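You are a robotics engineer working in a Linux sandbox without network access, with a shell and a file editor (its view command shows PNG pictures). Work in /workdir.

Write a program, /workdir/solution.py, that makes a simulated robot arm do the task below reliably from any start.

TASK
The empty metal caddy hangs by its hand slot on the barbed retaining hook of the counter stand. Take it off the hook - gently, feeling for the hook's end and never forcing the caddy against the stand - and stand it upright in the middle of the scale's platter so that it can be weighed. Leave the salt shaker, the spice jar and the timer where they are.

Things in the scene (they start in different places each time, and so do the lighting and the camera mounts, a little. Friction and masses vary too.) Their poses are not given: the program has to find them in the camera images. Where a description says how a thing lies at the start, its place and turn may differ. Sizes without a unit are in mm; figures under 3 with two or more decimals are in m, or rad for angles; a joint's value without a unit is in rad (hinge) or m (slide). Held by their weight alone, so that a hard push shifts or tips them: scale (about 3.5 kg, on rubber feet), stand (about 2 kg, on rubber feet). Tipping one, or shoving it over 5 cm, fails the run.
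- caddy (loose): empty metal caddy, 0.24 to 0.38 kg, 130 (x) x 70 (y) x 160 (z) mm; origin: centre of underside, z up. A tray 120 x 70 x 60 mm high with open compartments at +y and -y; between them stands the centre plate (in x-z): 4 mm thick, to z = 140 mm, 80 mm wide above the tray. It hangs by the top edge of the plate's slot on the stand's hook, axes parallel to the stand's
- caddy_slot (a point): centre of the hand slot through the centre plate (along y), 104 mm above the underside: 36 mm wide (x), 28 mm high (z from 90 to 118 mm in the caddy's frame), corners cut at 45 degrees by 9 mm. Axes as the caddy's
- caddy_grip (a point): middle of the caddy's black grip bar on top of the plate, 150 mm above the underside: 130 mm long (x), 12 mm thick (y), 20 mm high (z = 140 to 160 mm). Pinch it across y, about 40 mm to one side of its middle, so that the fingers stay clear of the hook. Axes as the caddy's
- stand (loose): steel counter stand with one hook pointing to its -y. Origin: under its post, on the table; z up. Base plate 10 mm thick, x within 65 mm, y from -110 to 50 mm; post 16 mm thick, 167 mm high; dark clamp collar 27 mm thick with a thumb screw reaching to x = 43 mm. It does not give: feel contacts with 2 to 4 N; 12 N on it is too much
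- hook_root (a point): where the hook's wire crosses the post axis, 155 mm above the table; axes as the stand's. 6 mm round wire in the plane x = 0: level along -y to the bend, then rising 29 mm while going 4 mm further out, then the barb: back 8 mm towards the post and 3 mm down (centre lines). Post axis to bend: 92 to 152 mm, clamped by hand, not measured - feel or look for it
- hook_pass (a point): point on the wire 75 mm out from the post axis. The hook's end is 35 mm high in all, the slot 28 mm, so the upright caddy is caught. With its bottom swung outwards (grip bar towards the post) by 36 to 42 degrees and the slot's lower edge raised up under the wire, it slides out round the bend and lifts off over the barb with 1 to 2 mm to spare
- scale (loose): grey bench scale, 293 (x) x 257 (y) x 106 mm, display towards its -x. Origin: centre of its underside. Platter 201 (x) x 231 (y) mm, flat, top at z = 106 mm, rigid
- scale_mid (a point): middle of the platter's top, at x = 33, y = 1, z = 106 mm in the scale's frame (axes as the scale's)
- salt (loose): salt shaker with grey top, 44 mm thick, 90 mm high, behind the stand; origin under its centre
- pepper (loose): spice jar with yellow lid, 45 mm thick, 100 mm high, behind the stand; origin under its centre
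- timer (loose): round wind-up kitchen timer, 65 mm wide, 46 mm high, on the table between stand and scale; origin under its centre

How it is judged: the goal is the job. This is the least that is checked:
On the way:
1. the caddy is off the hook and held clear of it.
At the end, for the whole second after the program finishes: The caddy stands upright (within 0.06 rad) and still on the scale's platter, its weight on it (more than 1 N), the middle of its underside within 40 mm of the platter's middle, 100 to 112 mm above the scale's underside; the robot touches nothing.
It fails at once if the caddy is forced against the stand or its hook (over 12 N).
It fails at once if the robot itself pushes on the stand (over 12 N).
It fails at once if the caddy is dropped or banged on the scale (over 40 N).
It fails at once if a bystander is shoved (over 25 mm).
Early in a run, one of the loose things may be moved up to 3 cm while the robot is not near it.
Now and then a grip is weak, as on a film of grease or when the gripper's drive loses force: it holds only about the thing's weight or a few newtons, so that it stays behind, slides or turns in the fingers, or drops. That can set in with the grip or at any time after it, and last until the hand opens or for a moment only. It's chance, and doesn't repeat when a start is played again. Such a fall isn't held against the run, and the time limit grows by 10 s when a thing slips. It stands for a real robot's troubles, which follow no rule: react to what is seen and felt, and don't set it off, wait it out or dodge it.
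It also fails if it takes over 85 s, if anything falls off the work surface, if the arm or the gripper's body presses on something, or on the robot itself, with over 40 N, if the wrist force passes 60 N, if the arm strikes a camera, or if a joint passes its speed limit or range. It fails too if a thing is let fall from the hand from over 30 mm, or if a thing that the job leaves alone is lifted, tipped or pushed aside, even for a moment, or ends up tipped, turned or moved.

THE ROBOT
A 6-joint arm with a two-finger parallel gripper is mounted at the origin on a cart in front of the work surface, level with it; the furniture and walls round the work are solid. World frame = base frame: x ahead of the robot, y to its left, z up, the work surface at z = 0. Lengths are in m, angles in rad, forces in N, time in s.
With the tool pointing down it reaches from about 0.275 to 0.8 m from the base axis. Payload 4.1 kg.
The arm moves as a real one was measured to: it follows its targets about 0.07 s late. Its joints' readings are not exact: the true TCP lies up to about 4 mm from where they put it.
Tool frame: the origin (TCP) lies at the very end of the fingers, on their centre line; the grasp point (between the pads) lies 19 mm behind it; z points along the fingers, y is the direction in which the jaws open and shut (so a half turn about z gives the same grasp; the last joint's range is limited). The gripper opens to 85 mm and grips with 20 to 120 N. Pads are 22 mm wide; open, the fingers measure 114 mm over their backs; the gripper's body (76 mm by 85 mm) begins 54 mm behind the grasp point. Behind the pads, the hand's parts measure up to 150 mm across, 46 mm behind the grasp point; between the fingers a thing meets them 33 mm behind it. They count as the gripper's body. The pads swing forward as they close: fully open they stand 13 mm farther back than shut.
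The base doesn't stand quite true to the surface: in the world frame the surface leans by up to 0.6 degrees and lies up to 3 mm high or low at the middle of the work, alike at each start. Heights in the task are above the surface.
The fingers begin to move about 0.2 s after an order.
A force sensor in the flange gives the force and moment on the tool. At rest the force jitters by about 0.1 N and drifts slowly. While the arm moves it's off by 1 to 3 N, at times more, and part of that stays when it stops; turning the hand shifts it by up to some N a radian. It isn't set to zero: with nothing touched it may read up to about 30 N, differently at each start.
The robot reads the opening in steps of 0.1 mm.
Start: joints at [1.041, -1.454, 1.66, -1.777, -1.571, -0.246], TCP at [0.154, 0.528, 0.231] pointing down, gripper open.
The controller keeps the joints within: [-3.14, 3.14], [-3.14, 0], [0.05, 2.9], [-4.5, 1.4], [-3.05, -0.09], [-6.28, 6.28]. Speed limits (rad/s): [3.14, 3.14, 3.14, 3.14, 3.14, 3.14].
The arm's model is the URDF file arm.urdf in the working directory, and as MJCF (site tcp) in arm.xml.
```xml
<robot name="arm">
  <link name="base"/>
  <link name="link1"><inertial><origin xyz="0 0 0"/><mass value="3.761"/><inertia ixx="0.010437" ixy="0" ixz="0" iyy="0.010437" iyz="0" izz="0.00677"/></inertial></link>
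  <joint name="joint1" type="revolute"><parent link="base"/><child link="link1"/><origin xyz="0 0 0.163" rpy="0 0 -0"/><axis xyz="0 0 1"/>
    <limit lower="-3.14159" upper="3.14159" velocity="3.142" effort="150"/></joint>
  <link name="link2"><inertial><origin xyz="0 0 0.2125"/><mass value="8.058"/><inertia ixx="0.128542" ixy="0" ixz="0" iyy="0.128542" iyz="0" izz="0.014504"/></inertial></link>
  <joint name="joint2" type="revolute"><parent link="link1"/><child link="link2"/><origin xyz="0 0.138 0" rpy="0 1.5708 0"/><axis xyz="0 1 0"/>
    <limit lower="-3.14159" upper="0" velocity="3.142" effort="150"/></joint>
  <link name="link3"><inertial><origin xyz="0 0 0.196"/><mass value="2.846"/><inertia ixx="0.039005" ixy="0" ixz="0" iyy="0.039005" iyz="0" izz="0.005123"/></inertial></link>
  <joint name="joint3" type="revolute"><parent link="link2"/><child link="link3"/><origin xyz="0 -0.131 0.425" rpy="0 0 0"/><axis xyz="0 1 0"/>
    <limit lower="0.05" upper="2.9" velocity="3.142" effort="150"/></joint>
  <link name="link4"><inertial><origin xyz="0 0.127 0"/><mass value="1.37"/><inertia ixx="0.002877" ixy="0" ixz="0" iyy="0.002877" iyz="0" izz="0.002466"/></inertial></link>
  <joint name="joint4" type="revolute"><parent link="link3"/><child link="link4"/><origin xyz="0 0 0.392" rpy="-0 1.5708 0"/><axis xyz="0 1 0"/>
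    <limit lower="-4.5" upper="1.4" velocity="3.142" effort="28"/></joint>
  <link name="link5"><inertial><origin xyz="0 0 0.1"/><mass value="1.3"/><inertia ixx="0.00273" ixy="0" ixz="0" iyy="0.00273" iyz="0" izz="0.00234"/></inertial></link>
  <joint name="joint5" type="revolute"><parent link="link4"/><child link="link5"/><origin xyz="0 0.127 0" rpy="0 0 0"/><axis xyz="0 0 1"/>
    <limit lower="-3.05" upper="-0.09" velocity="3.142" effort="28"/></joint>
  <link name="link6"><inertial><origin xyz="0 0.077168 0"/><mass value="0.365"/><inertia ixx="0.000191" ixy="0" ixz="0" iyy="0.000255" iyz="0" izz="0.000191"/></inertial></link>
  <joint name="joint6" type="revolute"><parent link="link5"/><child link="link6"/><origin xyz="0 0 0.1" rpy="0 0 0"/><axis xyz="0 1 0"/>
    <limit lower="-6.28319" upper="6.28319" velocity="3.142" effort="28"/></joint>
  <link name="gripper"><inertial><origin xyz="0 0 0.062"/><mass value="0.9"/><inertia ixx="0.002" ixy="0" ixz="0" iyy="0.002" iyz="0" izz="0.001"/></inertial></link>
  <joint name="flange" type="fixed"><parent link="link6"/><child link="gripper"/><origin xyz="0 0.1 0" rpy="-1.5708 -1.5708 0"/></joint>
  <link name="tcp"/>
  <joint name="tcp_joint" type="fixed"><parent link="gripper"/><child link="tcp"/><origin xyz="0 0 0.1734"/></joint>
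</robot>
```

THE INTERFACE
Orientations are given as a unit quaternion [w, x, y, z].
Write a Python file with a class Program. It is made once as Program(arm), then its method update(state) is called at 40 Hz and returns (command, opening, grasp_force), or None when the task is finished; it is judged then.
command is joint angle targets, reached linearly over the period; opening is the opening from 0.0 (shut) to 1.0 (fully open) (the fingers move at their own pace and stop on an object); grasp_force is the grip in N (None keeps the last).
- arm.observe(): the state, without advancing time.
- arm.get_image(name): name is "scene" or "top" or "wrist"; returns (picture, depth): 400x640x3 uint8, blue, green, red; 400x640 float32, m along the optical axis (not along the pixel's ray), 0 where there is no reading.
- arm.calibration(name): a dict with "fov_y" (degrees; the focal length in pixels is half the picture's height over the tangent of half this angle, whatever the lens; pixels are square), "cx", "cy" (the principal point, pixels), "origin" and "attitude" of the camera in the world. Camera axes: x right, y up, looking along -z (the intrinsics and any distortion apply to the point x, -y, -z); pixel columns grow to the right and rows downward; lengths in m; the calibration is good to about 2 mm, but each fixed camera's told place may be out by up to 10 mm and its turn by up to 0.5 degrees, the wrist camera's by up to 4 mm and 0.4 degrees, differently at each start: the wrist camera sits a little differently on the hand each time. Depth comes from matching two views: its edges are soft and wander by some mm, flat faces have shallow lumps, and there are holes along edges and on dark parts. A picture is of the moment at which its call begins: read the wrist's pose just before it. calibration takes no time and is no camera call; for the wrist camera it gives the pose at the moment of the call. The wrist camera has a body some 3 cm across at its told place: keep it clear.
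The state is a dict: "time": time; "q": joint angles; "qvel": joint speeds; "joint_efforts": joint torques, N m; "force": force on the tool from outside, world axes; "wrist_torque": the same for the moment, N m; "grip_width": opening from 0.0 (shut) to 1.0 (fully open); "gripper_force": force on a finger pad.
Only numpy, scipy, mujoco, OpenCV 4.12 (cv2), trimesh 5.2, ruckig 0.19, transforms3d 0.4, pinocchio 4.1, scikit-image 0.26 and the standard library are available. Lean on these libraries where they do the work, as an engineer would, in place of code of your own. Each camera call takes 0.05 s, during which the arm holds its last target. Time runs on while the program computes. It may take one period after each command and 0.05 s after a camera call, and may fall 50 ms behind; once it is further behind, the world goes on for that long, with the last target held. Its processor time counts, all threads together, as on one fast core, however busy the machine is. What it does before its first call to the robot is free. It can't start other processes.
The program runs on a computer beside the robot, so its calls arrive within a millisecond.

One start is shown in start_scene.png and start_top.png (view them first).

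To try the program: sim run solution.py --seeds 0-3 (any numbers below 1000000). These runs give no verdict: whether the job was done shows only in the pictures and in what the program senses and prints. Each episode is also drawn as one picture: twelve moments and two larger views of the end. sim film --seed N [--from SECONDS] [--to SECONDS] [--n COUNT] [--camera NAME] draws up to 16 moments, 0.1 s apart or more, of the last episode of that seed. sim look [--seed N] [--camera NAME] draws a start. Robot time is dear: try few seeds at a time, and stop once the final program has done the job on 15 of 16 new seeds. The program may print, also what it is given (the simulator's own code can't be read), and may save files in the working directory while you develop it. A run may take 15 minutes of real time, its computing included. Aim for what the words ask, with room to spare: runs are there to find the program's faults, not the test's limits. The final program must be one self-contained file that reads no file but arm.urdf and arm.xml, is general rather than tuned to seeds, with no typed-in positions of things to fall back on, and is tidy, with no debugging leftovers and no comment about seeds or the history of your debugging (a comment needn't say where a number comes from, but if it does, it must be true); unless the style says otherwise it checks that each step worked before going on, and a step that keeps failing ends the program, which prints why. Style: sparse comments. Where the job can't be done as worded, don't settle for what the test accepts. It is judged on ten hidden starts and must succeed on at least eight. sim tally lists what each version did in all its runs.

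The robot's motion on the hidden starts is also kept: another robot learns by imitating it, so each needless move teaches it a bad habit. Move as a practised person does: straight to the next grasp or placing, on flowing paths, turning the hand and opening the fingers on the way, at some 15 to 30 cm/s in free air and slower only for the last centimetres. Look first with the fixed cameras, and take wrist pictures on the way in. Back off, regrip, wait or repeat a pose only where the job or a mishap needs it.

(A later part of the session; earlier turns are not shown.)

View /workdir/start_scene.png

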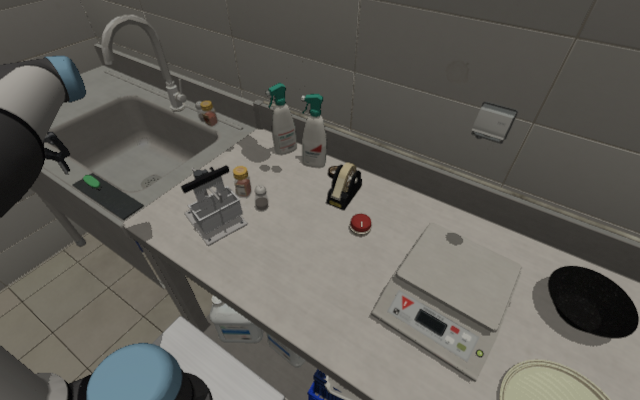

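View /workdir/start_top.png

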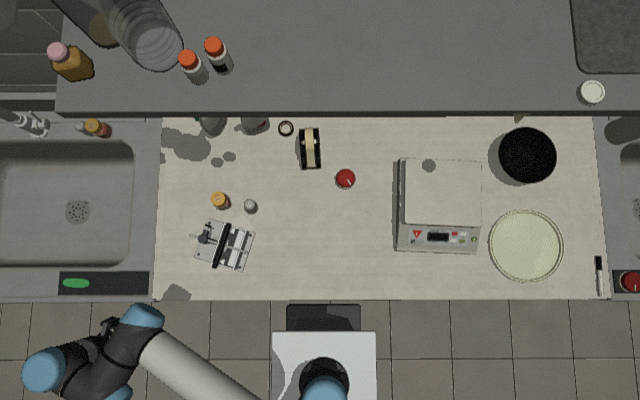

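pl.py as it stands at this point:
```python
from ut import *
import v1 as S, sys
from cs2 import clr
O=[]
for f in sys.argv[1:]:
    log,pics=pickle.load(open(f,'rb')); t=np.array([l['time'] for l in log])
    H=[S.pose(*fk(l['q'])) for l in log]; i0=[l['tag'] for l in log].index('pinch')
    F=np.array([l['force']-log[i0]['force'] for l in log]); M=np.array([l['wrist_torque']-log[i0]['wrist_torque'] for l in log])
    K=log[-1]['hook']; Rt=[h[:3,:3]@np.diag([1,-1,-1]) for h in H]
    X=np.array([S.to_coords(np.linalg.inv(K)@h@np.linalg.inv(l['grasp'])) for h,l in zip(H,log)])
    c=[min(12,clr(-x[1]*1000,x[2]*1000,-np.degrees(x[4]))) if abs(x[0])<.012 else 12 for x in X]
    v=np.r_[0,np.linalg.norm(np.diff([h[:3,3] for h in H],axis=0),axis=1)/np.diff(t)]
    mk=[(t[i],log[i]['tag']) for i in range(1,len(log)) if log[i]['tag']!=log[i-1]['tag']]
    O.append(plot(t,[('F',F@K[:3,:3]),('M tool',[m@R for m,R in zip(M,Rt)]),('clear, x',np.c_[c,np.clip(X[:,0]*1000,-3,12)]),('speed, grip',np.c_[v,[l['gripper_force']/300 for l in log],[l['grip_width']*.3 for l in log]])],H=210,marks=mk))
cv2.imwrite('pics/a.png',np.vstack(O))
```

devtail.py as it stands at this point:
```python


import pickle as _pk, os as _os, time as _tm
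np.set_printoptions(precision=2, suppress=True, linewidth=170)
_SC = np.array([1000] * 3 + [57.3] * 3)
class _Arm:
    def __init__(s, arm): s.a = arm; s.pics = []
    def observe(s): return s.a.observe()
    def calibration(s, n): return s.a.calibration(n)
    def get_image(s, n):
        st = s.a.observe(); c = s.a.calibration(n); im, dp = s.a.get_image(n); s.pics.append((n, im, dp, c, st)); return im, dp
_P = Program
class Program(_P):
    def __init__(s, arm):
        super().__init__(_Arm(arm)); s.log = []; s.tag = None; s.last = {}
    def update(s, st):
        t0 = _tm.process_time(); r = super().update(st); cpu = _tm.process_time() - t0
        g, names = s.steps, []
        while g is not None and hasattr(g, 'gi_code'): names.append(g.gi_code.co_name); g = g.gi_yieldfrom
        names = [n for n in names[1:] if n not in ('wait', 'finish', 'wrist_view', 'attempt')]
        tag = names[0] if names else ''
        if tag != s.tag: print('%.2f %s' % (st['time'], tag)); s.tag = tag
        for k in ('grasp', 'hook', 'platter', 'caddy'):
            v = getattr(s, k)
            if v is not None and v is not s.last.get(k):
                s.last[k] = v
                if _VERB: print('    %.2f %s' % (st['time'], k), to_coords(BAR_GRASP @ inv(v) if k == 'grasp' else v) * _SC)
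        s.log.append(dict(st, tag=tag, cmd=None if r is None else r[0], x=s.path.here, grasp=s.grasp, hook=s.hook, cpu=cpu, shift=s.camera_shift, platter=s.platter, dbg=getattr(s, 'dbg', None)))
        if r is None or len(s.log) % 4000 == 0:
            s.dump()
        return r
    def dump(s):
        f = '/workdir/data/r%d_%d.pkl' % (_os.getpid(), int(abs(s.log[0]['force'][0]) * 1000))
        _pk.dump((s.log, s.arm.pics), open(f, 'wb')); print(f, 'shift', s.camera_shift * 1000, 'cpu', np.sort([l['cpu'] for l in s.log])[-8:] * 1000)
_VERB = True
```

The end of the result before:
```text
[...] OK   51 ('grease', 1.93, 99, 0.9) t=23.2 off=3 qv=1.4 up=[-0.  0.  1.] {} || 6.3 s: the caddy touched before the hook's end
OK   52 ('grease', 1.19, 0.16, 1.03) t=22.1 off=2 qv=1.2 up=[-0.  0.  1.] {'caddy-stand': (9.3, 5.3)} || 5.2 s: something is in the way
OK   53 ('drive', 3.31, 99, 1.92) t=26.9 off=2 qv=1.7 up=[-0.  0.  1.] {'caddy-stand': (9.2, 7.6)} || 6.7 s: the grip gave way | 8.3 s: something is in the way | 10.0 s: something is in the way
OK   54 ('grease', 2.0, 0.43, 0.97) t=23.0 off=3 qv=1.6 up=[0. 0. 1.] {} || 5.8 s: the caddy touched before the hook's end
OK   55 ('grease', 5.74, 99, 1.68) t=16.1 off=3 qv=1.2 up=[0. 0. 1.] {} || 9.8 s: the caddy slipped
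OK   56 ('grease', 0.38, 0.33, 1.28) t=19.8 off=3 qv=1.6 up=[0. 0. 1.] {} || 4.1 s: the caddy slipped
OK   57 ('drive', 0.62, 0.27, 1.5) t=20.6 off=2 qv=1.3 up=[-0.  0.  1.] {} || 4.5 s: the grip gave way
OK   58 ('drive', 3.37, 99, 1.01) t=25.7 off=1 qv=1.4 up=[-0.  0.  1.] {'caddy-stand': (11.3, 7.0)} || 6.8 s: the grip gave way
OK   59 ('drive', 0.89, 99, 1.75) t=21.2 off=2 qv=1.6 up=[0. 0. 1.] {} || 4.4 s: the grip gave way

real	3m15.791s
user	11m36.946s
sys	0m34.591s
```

```bash
cd /workdir; python3 - <<'E'
s=open('devtail.py').read()
s=s.replace("class _Arm:","def to_coords(T): return np.r_[T[:3, 3], Rotation.from_matrix(T[:3, :3]).as_euler('ZXY')]\nclass _Arm:")
s=s.replace("'wrist_view', 'attempt')","'wrist_view', 'attempt', 'tick', 'unhook')").replace("tag = names[0] if names else ''","tag = names[0] if names else ''\n        if len(names) > 1 and names[-1] == 'check_grasp' and getattr(s, '_pc', 0) < st['time'] - .1: s._pc = st['time']; s.checks = getattr(s, 'checks', []) + [round(st['time'], 1)]")
s=s.replace("if tag != s.tag: print(","if tag != s.tag and _VERB: print(").replace("; s.tag = tag","\n        s.tag = tag")
s=s.replace("print(f, 'shift',","print(f, 'checks', getattr(s, 'checks', None), 'swing', s.swing, 'end', to_coords(inv(s.platter) @ s.caddy) * _SC, 'hooks', np.array([to_coords(inv(s.hook) @ h)[:3] * 1000 for h in s.hooks]).ravel(), 'shift',")
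s=s.replace("s.last[k] = v\n","s.last[k] = v\n                if k == 'hook': s.hooks.append(v)\n").replace("s.last = {}","s.last = {}; s.hooks = []").replace("_VERB = True","_VERB = False")
open('devtail.py','w').write(s)
E
mkdir -p old; mv data/r* old/; cat solution.py devtail.py > dev.py; sim run dev.py --seeds 4,5,9,10 2>&1 || true
```

```text
seed 4: ran (20.02 s)
  peaks (forces smoothed over 0.04 s; joint_speed as a share of its limit): {'wrist_N': 4.66, 'joint_speed': 0.44}
  printed:
    4.1 s: the grip gave way
    The caddy stands on the platter.
    /workdir/data/r2024_17847.pkl checks [11.0, 12.4, 13.6, 16.4] swing 0.0 end [  0.2    0.42 104.2  -25.7   -0.37  -0.21] hooks [ 0.17  1.24  0.13  0.65  0.56  0.46  0.    0.72  0.    0.   -0.    0.  ] shift [ 0.18 -0.91 -2.87] cpu [39.39 41.95 43.27 43.98 46.26 72.57 76.29 90.54]
seed 5: ran (13.6 s)
  peaks (forces smoothed over 0.04 s; joint_speed as a share of its limit): {'wrist_N': 5.25, 'joint_speed': 0.49}
  printed:
    The caddy stands on the platter.
    /workdir/data/r2020_3126.pkl checks [3.9, 5.3, 6.5, 8.1, 10.0, 10.4] swing 0.0 end [  0.16  -0.07 104.36 175.31  -0.2   -0.19] hooks [-0.21  0.56  0.07  0.17  0.11  0.49  0.    0.7   0.    0.    0.    0.  ] shift [-1.53 -1.71 -2.71] cpu [ 38.46  41.32  42.38  42.65  44.49  44.89  46.72 125.34]
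seed 9: ran (13.82 s)
  peaks (forces smoothed over 0.04 s; joint_speed as a share of its limit): {'wrist_N': 5.27, 'joint_speed': 0.38}
  printed:
    The caddy stands on the platter.
    /workdir/data/r2023_7597.pkl checks [4.6, 6.0, 7.2, 10.2] swing -0.24434609527920614 end [  -0.16   -0.55  104.28 -166.45   -0.45   -0.09] hooks [ 0.6   0.03  0.36  0.37  0.44  0.64  0.    1.12  0.   -0.    0.    0.  ] shift [ 0.87 -2.5   0.81] cpu [33.07 35.73 36.68 46.2  48.46 50.65 55.66 85.04]
seed 10: ran (13.35 s)
  peaks (forces smoothed over 0.04 s; joint_speed as a share of its limit): {'wrist_N': 4.38, 'joint_speed': 0.47}
  printed:
    The caddy stands on the platter.
    /workdir/data/r2025_5199.pkl checks [4.0, 5.5, 6.7, 9.7] swing 0.0 end [  0.03  -1.3  104.21 162.11  -0.37  -0.02] hooks [ 0.63  0.56  0.27  0.81  1.07  0.35  0.    0.88  0.    0.   -0.    0.  ] shift [ 3.2   1.48 -1.81] cpu [ 29.26  33.67  35.4   35.92  37.87  40.24  47.21 105.31]
seed 4 drawn, picture: /workdir/pics/film_22_4.png
seed 5 drawn, picture: /workdir/pics/film_22_5.png
seed 9 drawn, picture: /workdir/pics/film_22_9.png
seed 10 drawn, picture: /workdir/pics/film_22_10.png
4 run
```

```bash
cd /workdir; python3 pl.py data/r2024* data/r2020*
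```

View /workdir/pics/a.png

View /workdir/pics/film_22_4.png

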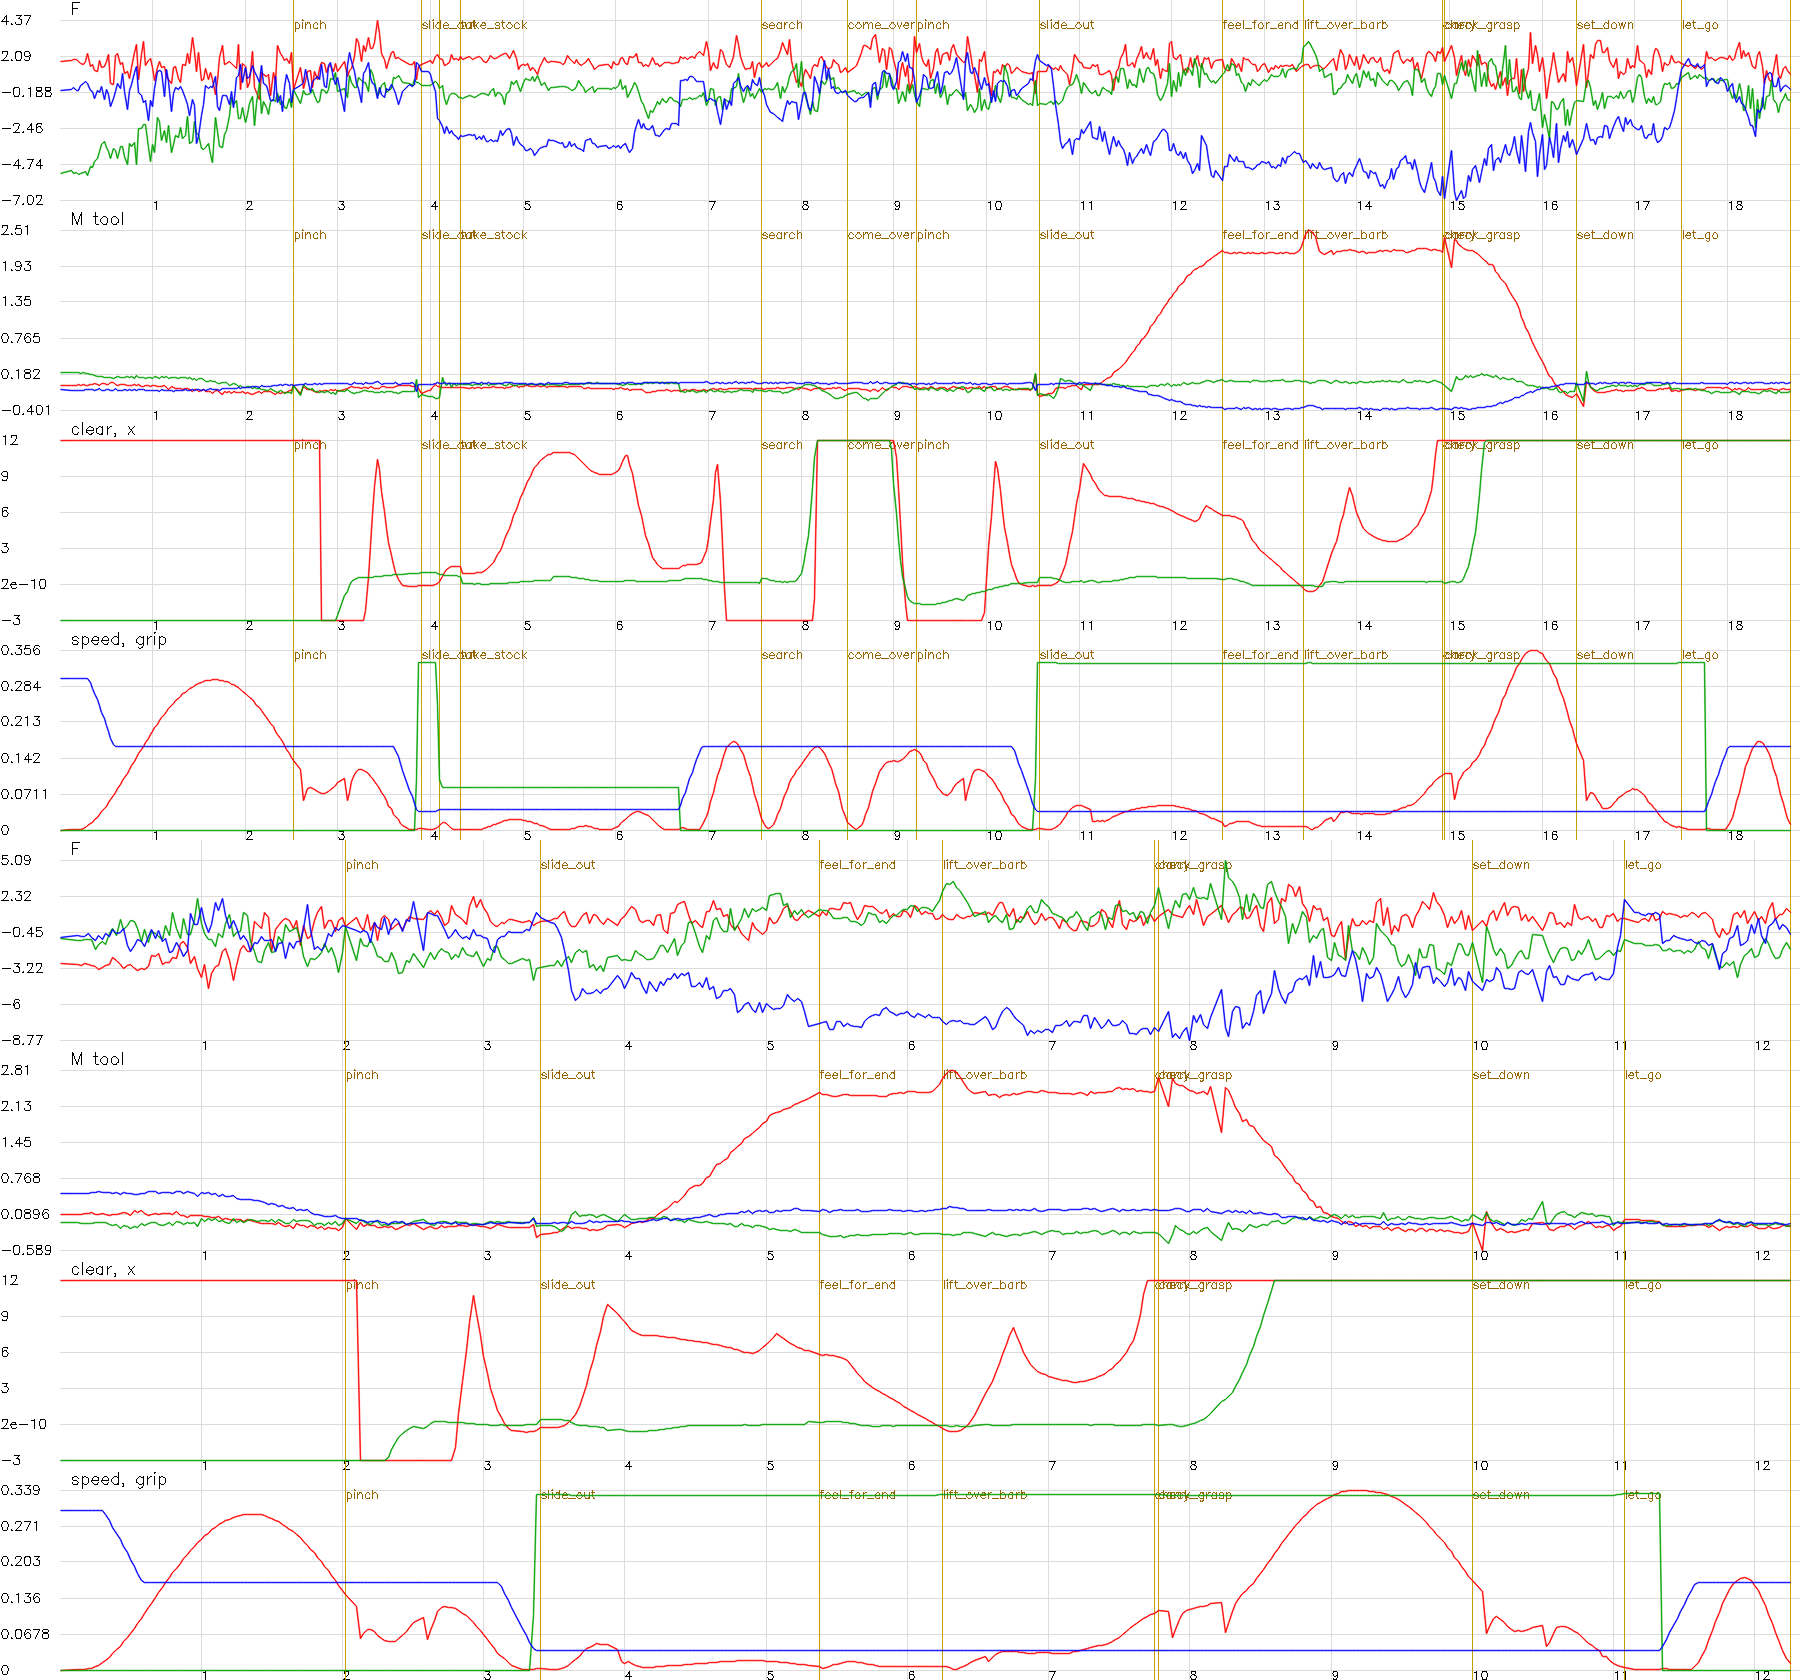

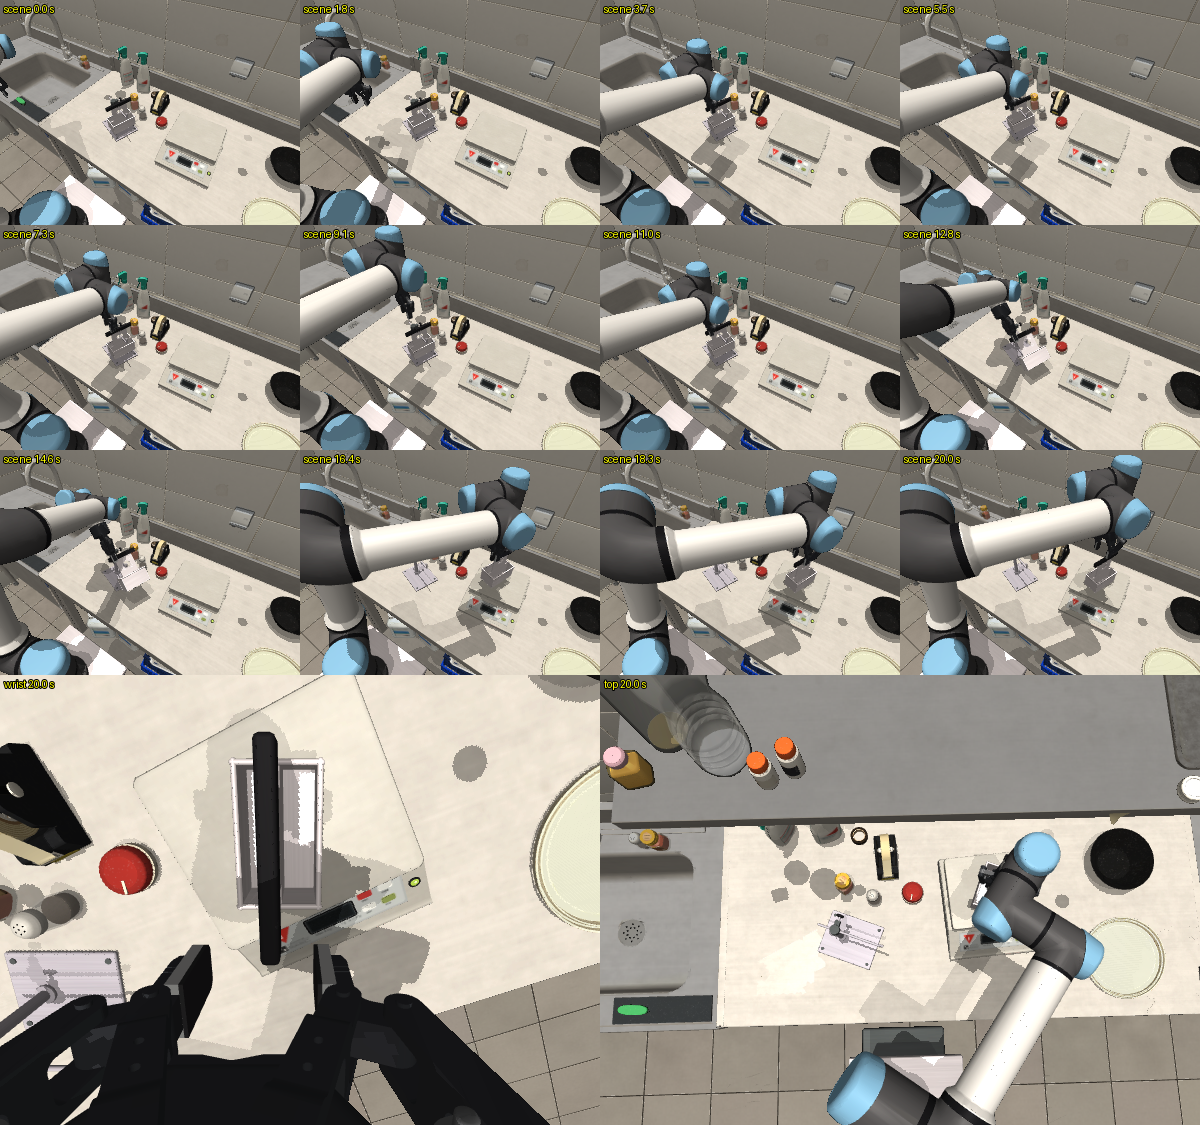

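```bash
cd /workdir; python3 - <<'E'
import pickle,numpy as np, v1
np.set_printoptions(precision=2,suppress=True,linewidth=170)
log,pics=pickle.load(open('data/r2024_17847.pkl','rb'))
for l in log:
    if 3.95<l['time']<4.5 or abs(l['time']-5.3)<.04 or abs(l['time']-6.1)<.06: print(round(l['time'],3),l['tag'],round(l['gripper_force'],1),round(l['grip_width']*85,1),l['force'],l['wrist_torque'],v1.to_coords(v1.BAR_GRASP@np.linalg.inv(l['grasp']))*([1000]*3+[57.3]*3))
E
(python3 mock.py one 22 "('grease', 0.31, 99, 0.94)" "(7,.2)" | sed -n 8,24p;  python3 mock.py one 15 "('drive', 4.09, 99, 1.99)" "(7.5,.35)" | tail -32 | head -22; cp pics/m.png pics/a.png) > o1 & 
sleep 1; mkdir -p w2/pics; (cd w2; PYTHONPATH=.. ; cp ../arm.xml .; python3 ../mock.py one 27 "('drive', 4.16, 99, 0.84)" "(7.8,.45)" | tail -42|head -32; cp pics/m.png ../pics/b.png; python3 ../mock.py one 40 "('drive', 3.3, 0.31, 1.71)" "(7,.15)" | tail -26 | head -10 ) > o2; wait; cat o1 o2
```

View /workdir/pics/a.png

View /workdir/pics/b.png

```text
3.975 slide_out 99.3 10.3 [-15.85   3.42  -4.07] [ 0.06  0.38 -0.1 ] [ 0.    0.   -0.06  0.    0.   -0.14]
4.0 slide_out 99.3 10.3 [-15.81   3.4   -4.26] [ 0.06  0.37 -0.11] [ 0.    0.   -0.06  0.    0.   -0.14]
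4.025 slide_out 99.1 10.3 [-15.92   3.63  -4.77] [ 0.11  0.35 -0.1 ] [ 0.    0.   -0.06  0.    0.   -0.14]
4.05 slide_out 99.1 10.3 [-15.45   3.59  -5.35] [ 0.14  0.31 -0.09] [ 0.    0.   -0.06  0.    0.   -0.14]
4.075 slide_out 74.4 10.8 [-15.42   3.44  -7.04] [ 0.11  0.31 -0.07] [ 0.    0.   -0.06  0.    0.   -0.14]
4.1  30.0 11.5 [-15.74   3.18  -7.15] [ 0.11  0.34 -0.09] [ 0.    0.   -0.06  0.    0.   -0.14]
4.125  25.5 11.5 [-15.77   3.39  -7.56] [ 0.21  0.64 -0.09] [ 0.    0.   -0.06  0.    0.   -0.14]
4.15  25.4 11.5 [-16.41   2.75  -7.98] [ 0.18  0.55 -0.08] [ 0.    0.   -0.06  0.    0.   -0.14]
4.175  25.4 11.5 [-16.44   2.39  -7.55] [ 0.16  0.52 -0.1 ] [ 0.    0.   -0.06  0.    0.   -0.14]
4.2  25.4 11.5 [-16.16   2.89  -7.97] [ 0.19  0.56 -0.09] [ 0.    0.   -0.06  0.    0.   -0.14]
4.225  25.4 11.5 [-15.6    2.82  -7.84] [ 0.15  0.49 -0.08] [ 0.    0.   -0.06  0.    0.   -0.14]
4.25  25.4 11.5 [-15.91   2.9   -8.03] [ 0.18  0.54 -0.09] [ 0.    0.   -0.06  0.    0.   -0.14]
4.275  25.4 11.5 [-15.87   2.85  -8.21] [ 0.16  0.51 -0.09] [ 0.    0.   -0.06  0.    0.   -0.14]
4.3  25.4 11.5 [-16.07   2.69  -8.41] [ 0.17  0.54 -0.08] [ 0.    0.   -0.06  0.    0.   -0.14]
4.325 take_stock 25.4 11.5 [-15.87   2.61  -8.12] [ 0.17  0.53 -0.09] [ 0.    0.   -0.06  0.    0.   -0.14]
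4.35 take_stock 25.4 11.5 [-16.03   2.64  -8.17] [ 0.17  0.53 -0.09] [-0.61  0.   -0.56 -0.    0.    0.32]
4.425 take_stock 25.4 11.5 [-15.8    2.72  -8.06] [ 0.16  0.54 -0.09] [-0.61  0.   -0.56 -0.    0.    0.32]
4.45 take_stock 25.4 11.5 [-15.98   2.73  -8.11] [ 0.17  0.52 -0.08] [-0.61  0.   -0.56 -0.    0.    0.32]
4.475 take_stock 25.4 11.5 [-15.98   2.66  -8.03] [ 0.16  0.53 -0.08] [-0.61  0.   -0.56 -0.    0.    0.32]
5.275 take_stock 25.4 11.5 [-16.02   3.17  -8.36] [ 0.19  0.53 -0.08] [-0.61  0.   -0.56 -0.    0.    0.32]
5.3 take_stock 25.4 11.5 [-15.91   3.31  -8.42] [ 0.19  0.52 -0.1 ] [-0.61  0.   -0.56 -0.    0.    0.32]
5.325 take_stock 25.4 11.5 [-15.93   3.34  -8.46] [ 0.19  0.52 -0.09] [-0.3   0.   -0.42 -0.    0.    0.47]
6.05 take_stock 25.4 11.5 [-15.58   3.73  -8.97] [ 0.17  0.52 -0.1 ] [-0.4   0.   -0.4  -0.    0.    0.49]
6.075 take_stock 25.4 11.5 [-15.73   3.15  -8.78] [ 0.15  0.53 -0.08] [-0.4   0.   -0.4  -0.    0.    0.49]
6.1 take_stock 25.4 11.5 [-15.99   3.48  -8.65] [ 0.15  0.53 -0.08] [-0.4   0.   -0.4  -0.    0.    0.49]
6.125 take_stock 25.4 11.5 [-16.29   2.79  -8.96] [ 0.16  0.55 -0.08] [-0.4   0.   -0.4  -0.    0.    0.49]
6.15 take_stock 25.4 11.5 [-15.76   2.86  -9.18] [ 0.13  0.55 -0.07] [-0.4   0.   -0.4  -0.    0.    0.49]
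        4.32  [-6.684e+01 -8.950e+00  1.000e-02] [429. 152. 146.] [-0.22 -0.01  0.98]
        4.55 take_stock/find_in_hand [-6.658e+01 -9.050e+00  2.000e-02] [429. 152. 146.] [-0.21 -0.02  0.98]
        4.62 take_stock/hang_back [-6.657e+01 -9.730e+00  2.000e-02] [430. 152. 145.] [-0.14 -0.02  0.99]
        5.53 take_stock/hang_back/find_in_hand [-6.642e+01 -1.154e+01  2.000e-02] [433. 151. 143.] [ 0.1  -0.02  0.99]
        5.60 take_stock/hang_back [-6.641e+01 -1.155e+01  2.000e-02] [433. 151. 143.] [ 0.1  -0.02  0.99]
        6.05 take_stock/hang_back/find_in_hand [-66.67  -9.46  -0.  ] [429. 152. 145.] [-0.17  0.    0.99]
        6.13 take_stock/hang_back [-66.66  -9.7   -0.  ] [430. 152. 145.] [-0.14  0.    0.99]
        6.73 take_stock/release [-5.964e+01 -1.050e+01 -4.000e-02] [430. 145. 144.] [-0.07  0.08  0.99]
        7.95 search [-6.071e+01 -1.181e+01 -3.000e-02] [435. 144. 143.] [ 0.28 -0.05  0.96]
        8.93 come_over [-60.32  -9.45  -0.  ] [428. 146. 145.] [-0.2   0.06  0.98]
        9.63 pinch [-60.36  -9.45  -0.  ] [428. 146. 145.] [-0.19  0.06  0.98]
      10.0 s: the caddy is not where it was
        10.10  [-6.062e+01 -1.177e+01 -2.000e-02] [433. 144. 143.] [ 0.17 -0.02  0.99]
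        10.37 search [-60.33  -9.82  -0.  ] [429. 146. 145.] [-0.15  0.04  0.99]
        11.35 come_over [-6.068e+01 -1.196e+01 -2.000e-02] [436. 144. 143.] [ 0.34 -0.06  0.94]
        12.05 pinch [-6.070e+01 -1.199e+01 -2.000e-02] [435. 144. 143.] [ 0.34 -0.06  0.94]
      12.4 s: the caddy is not where it was
        8.05 take_stock/find_in_hand [ 0.1  22.08  0.41] [506. 208. 177.] [-0.17 -0.42  0.89]
        8.13 take_stock/release [ 0.04 22.    0.41] [505. 209. 177.] [-0.17 -0.42  0.89]
        9.35 search [ 1.54 15.7   0.25] [511. 207. 171.] [ 0.16 -0.23  0.96]
        10.77 come_over [ 2.42 15.78  0.23] [511. 206. 171.] [ 0.14 -0.23  0.96]
        11.47 pinch [ 0.47 15.59  0.28] [511. 208. 170.] [ 0.18 -0.23  0.96]
        12.80 pinch/find_in_hand [ 0.98 15.62  0.28] [511. 207. 171.] [ 0.18 -0.24  0.96]
        12.87 unhook [ 1.   15.57  0.28] [511. 207. 170.] [ 0.18 -0.24  0.95]
        14.17 unhook/check_grasp [ 8.33 45.09  0.28] [515. 200. 200.] [-0.   -0.27  0.96]
        14.25 carry [ 9.86 47.3   0.27] [515. 198. 202.] [-0.01 -0.27  0.96]
      14.2 s: something is in the way
        14.27  [10.08 47.09  0.27] [515. 198. 202.] [-0.01 -0.27  0.96]
        14.55 take_stock/find_in_hand [11.66 47.47  0.27] [513. 197. 202.] [-0.02 -0.26  0.96]
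        14.62 raise_clear [11.66 47.47  0.27] [513. 197. 202.] [-0.02 -0.26  0.96]
        15.00 carry [12.18 49.4   0.27] [512. 196. 204.] [-0.05 -0.27  0.96]
      15.1 s: something is in the way
        15.12  [ 9.22 83.18  0.25] [511. 199. 238.] [-0.04 -0.24  0.97]
        15.40 take_stock/find_in_hand [ 8.39 95.73  0.23] [514. 200. 251.] [-0.02 -0.22  0.97]
        15.47 carry [ 8.49 95.72  0.22] [514. 200. 251.] [-0.02 -0.22  0.97]
      15.9 s: something is in the way
        15.97  [1.99e+01 9.38e+01 9.00e-02] [513. 188. 249.] [-0.01 -0.09  1.  ]
        16.27 take_stock/find_in_hand [ 2.896e+01  9.459e+01 -2.000e-02] [510. 179. 249.] [-0.01  0.02  1.  ]
        16.35 carry [ 2.921e+01  9.484e+01 -2.000e-02] [510. 179. 250.] [-0.01  0.02  1.  ]
Traceback (most recent call last):
  File "/workdir/w2/../mock.py", line 3, in <module>
    import numpy as np, mujoco, sys, re, io, contextlib, cv2, pickle, traceback
ModuleNotFoundError: No module named 'cv2'
cp: cannot stat 'pics/m.png': No such file or directory
Traceback (most recent call last):
  File "/workdir/w2/../mock.py", line 3, in <module>
    import numpy as np, mujoco, sys, re, io, contextlib, cv2, pickle, traceback
ModuleNotFoundError: No module named 'cv2'
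```

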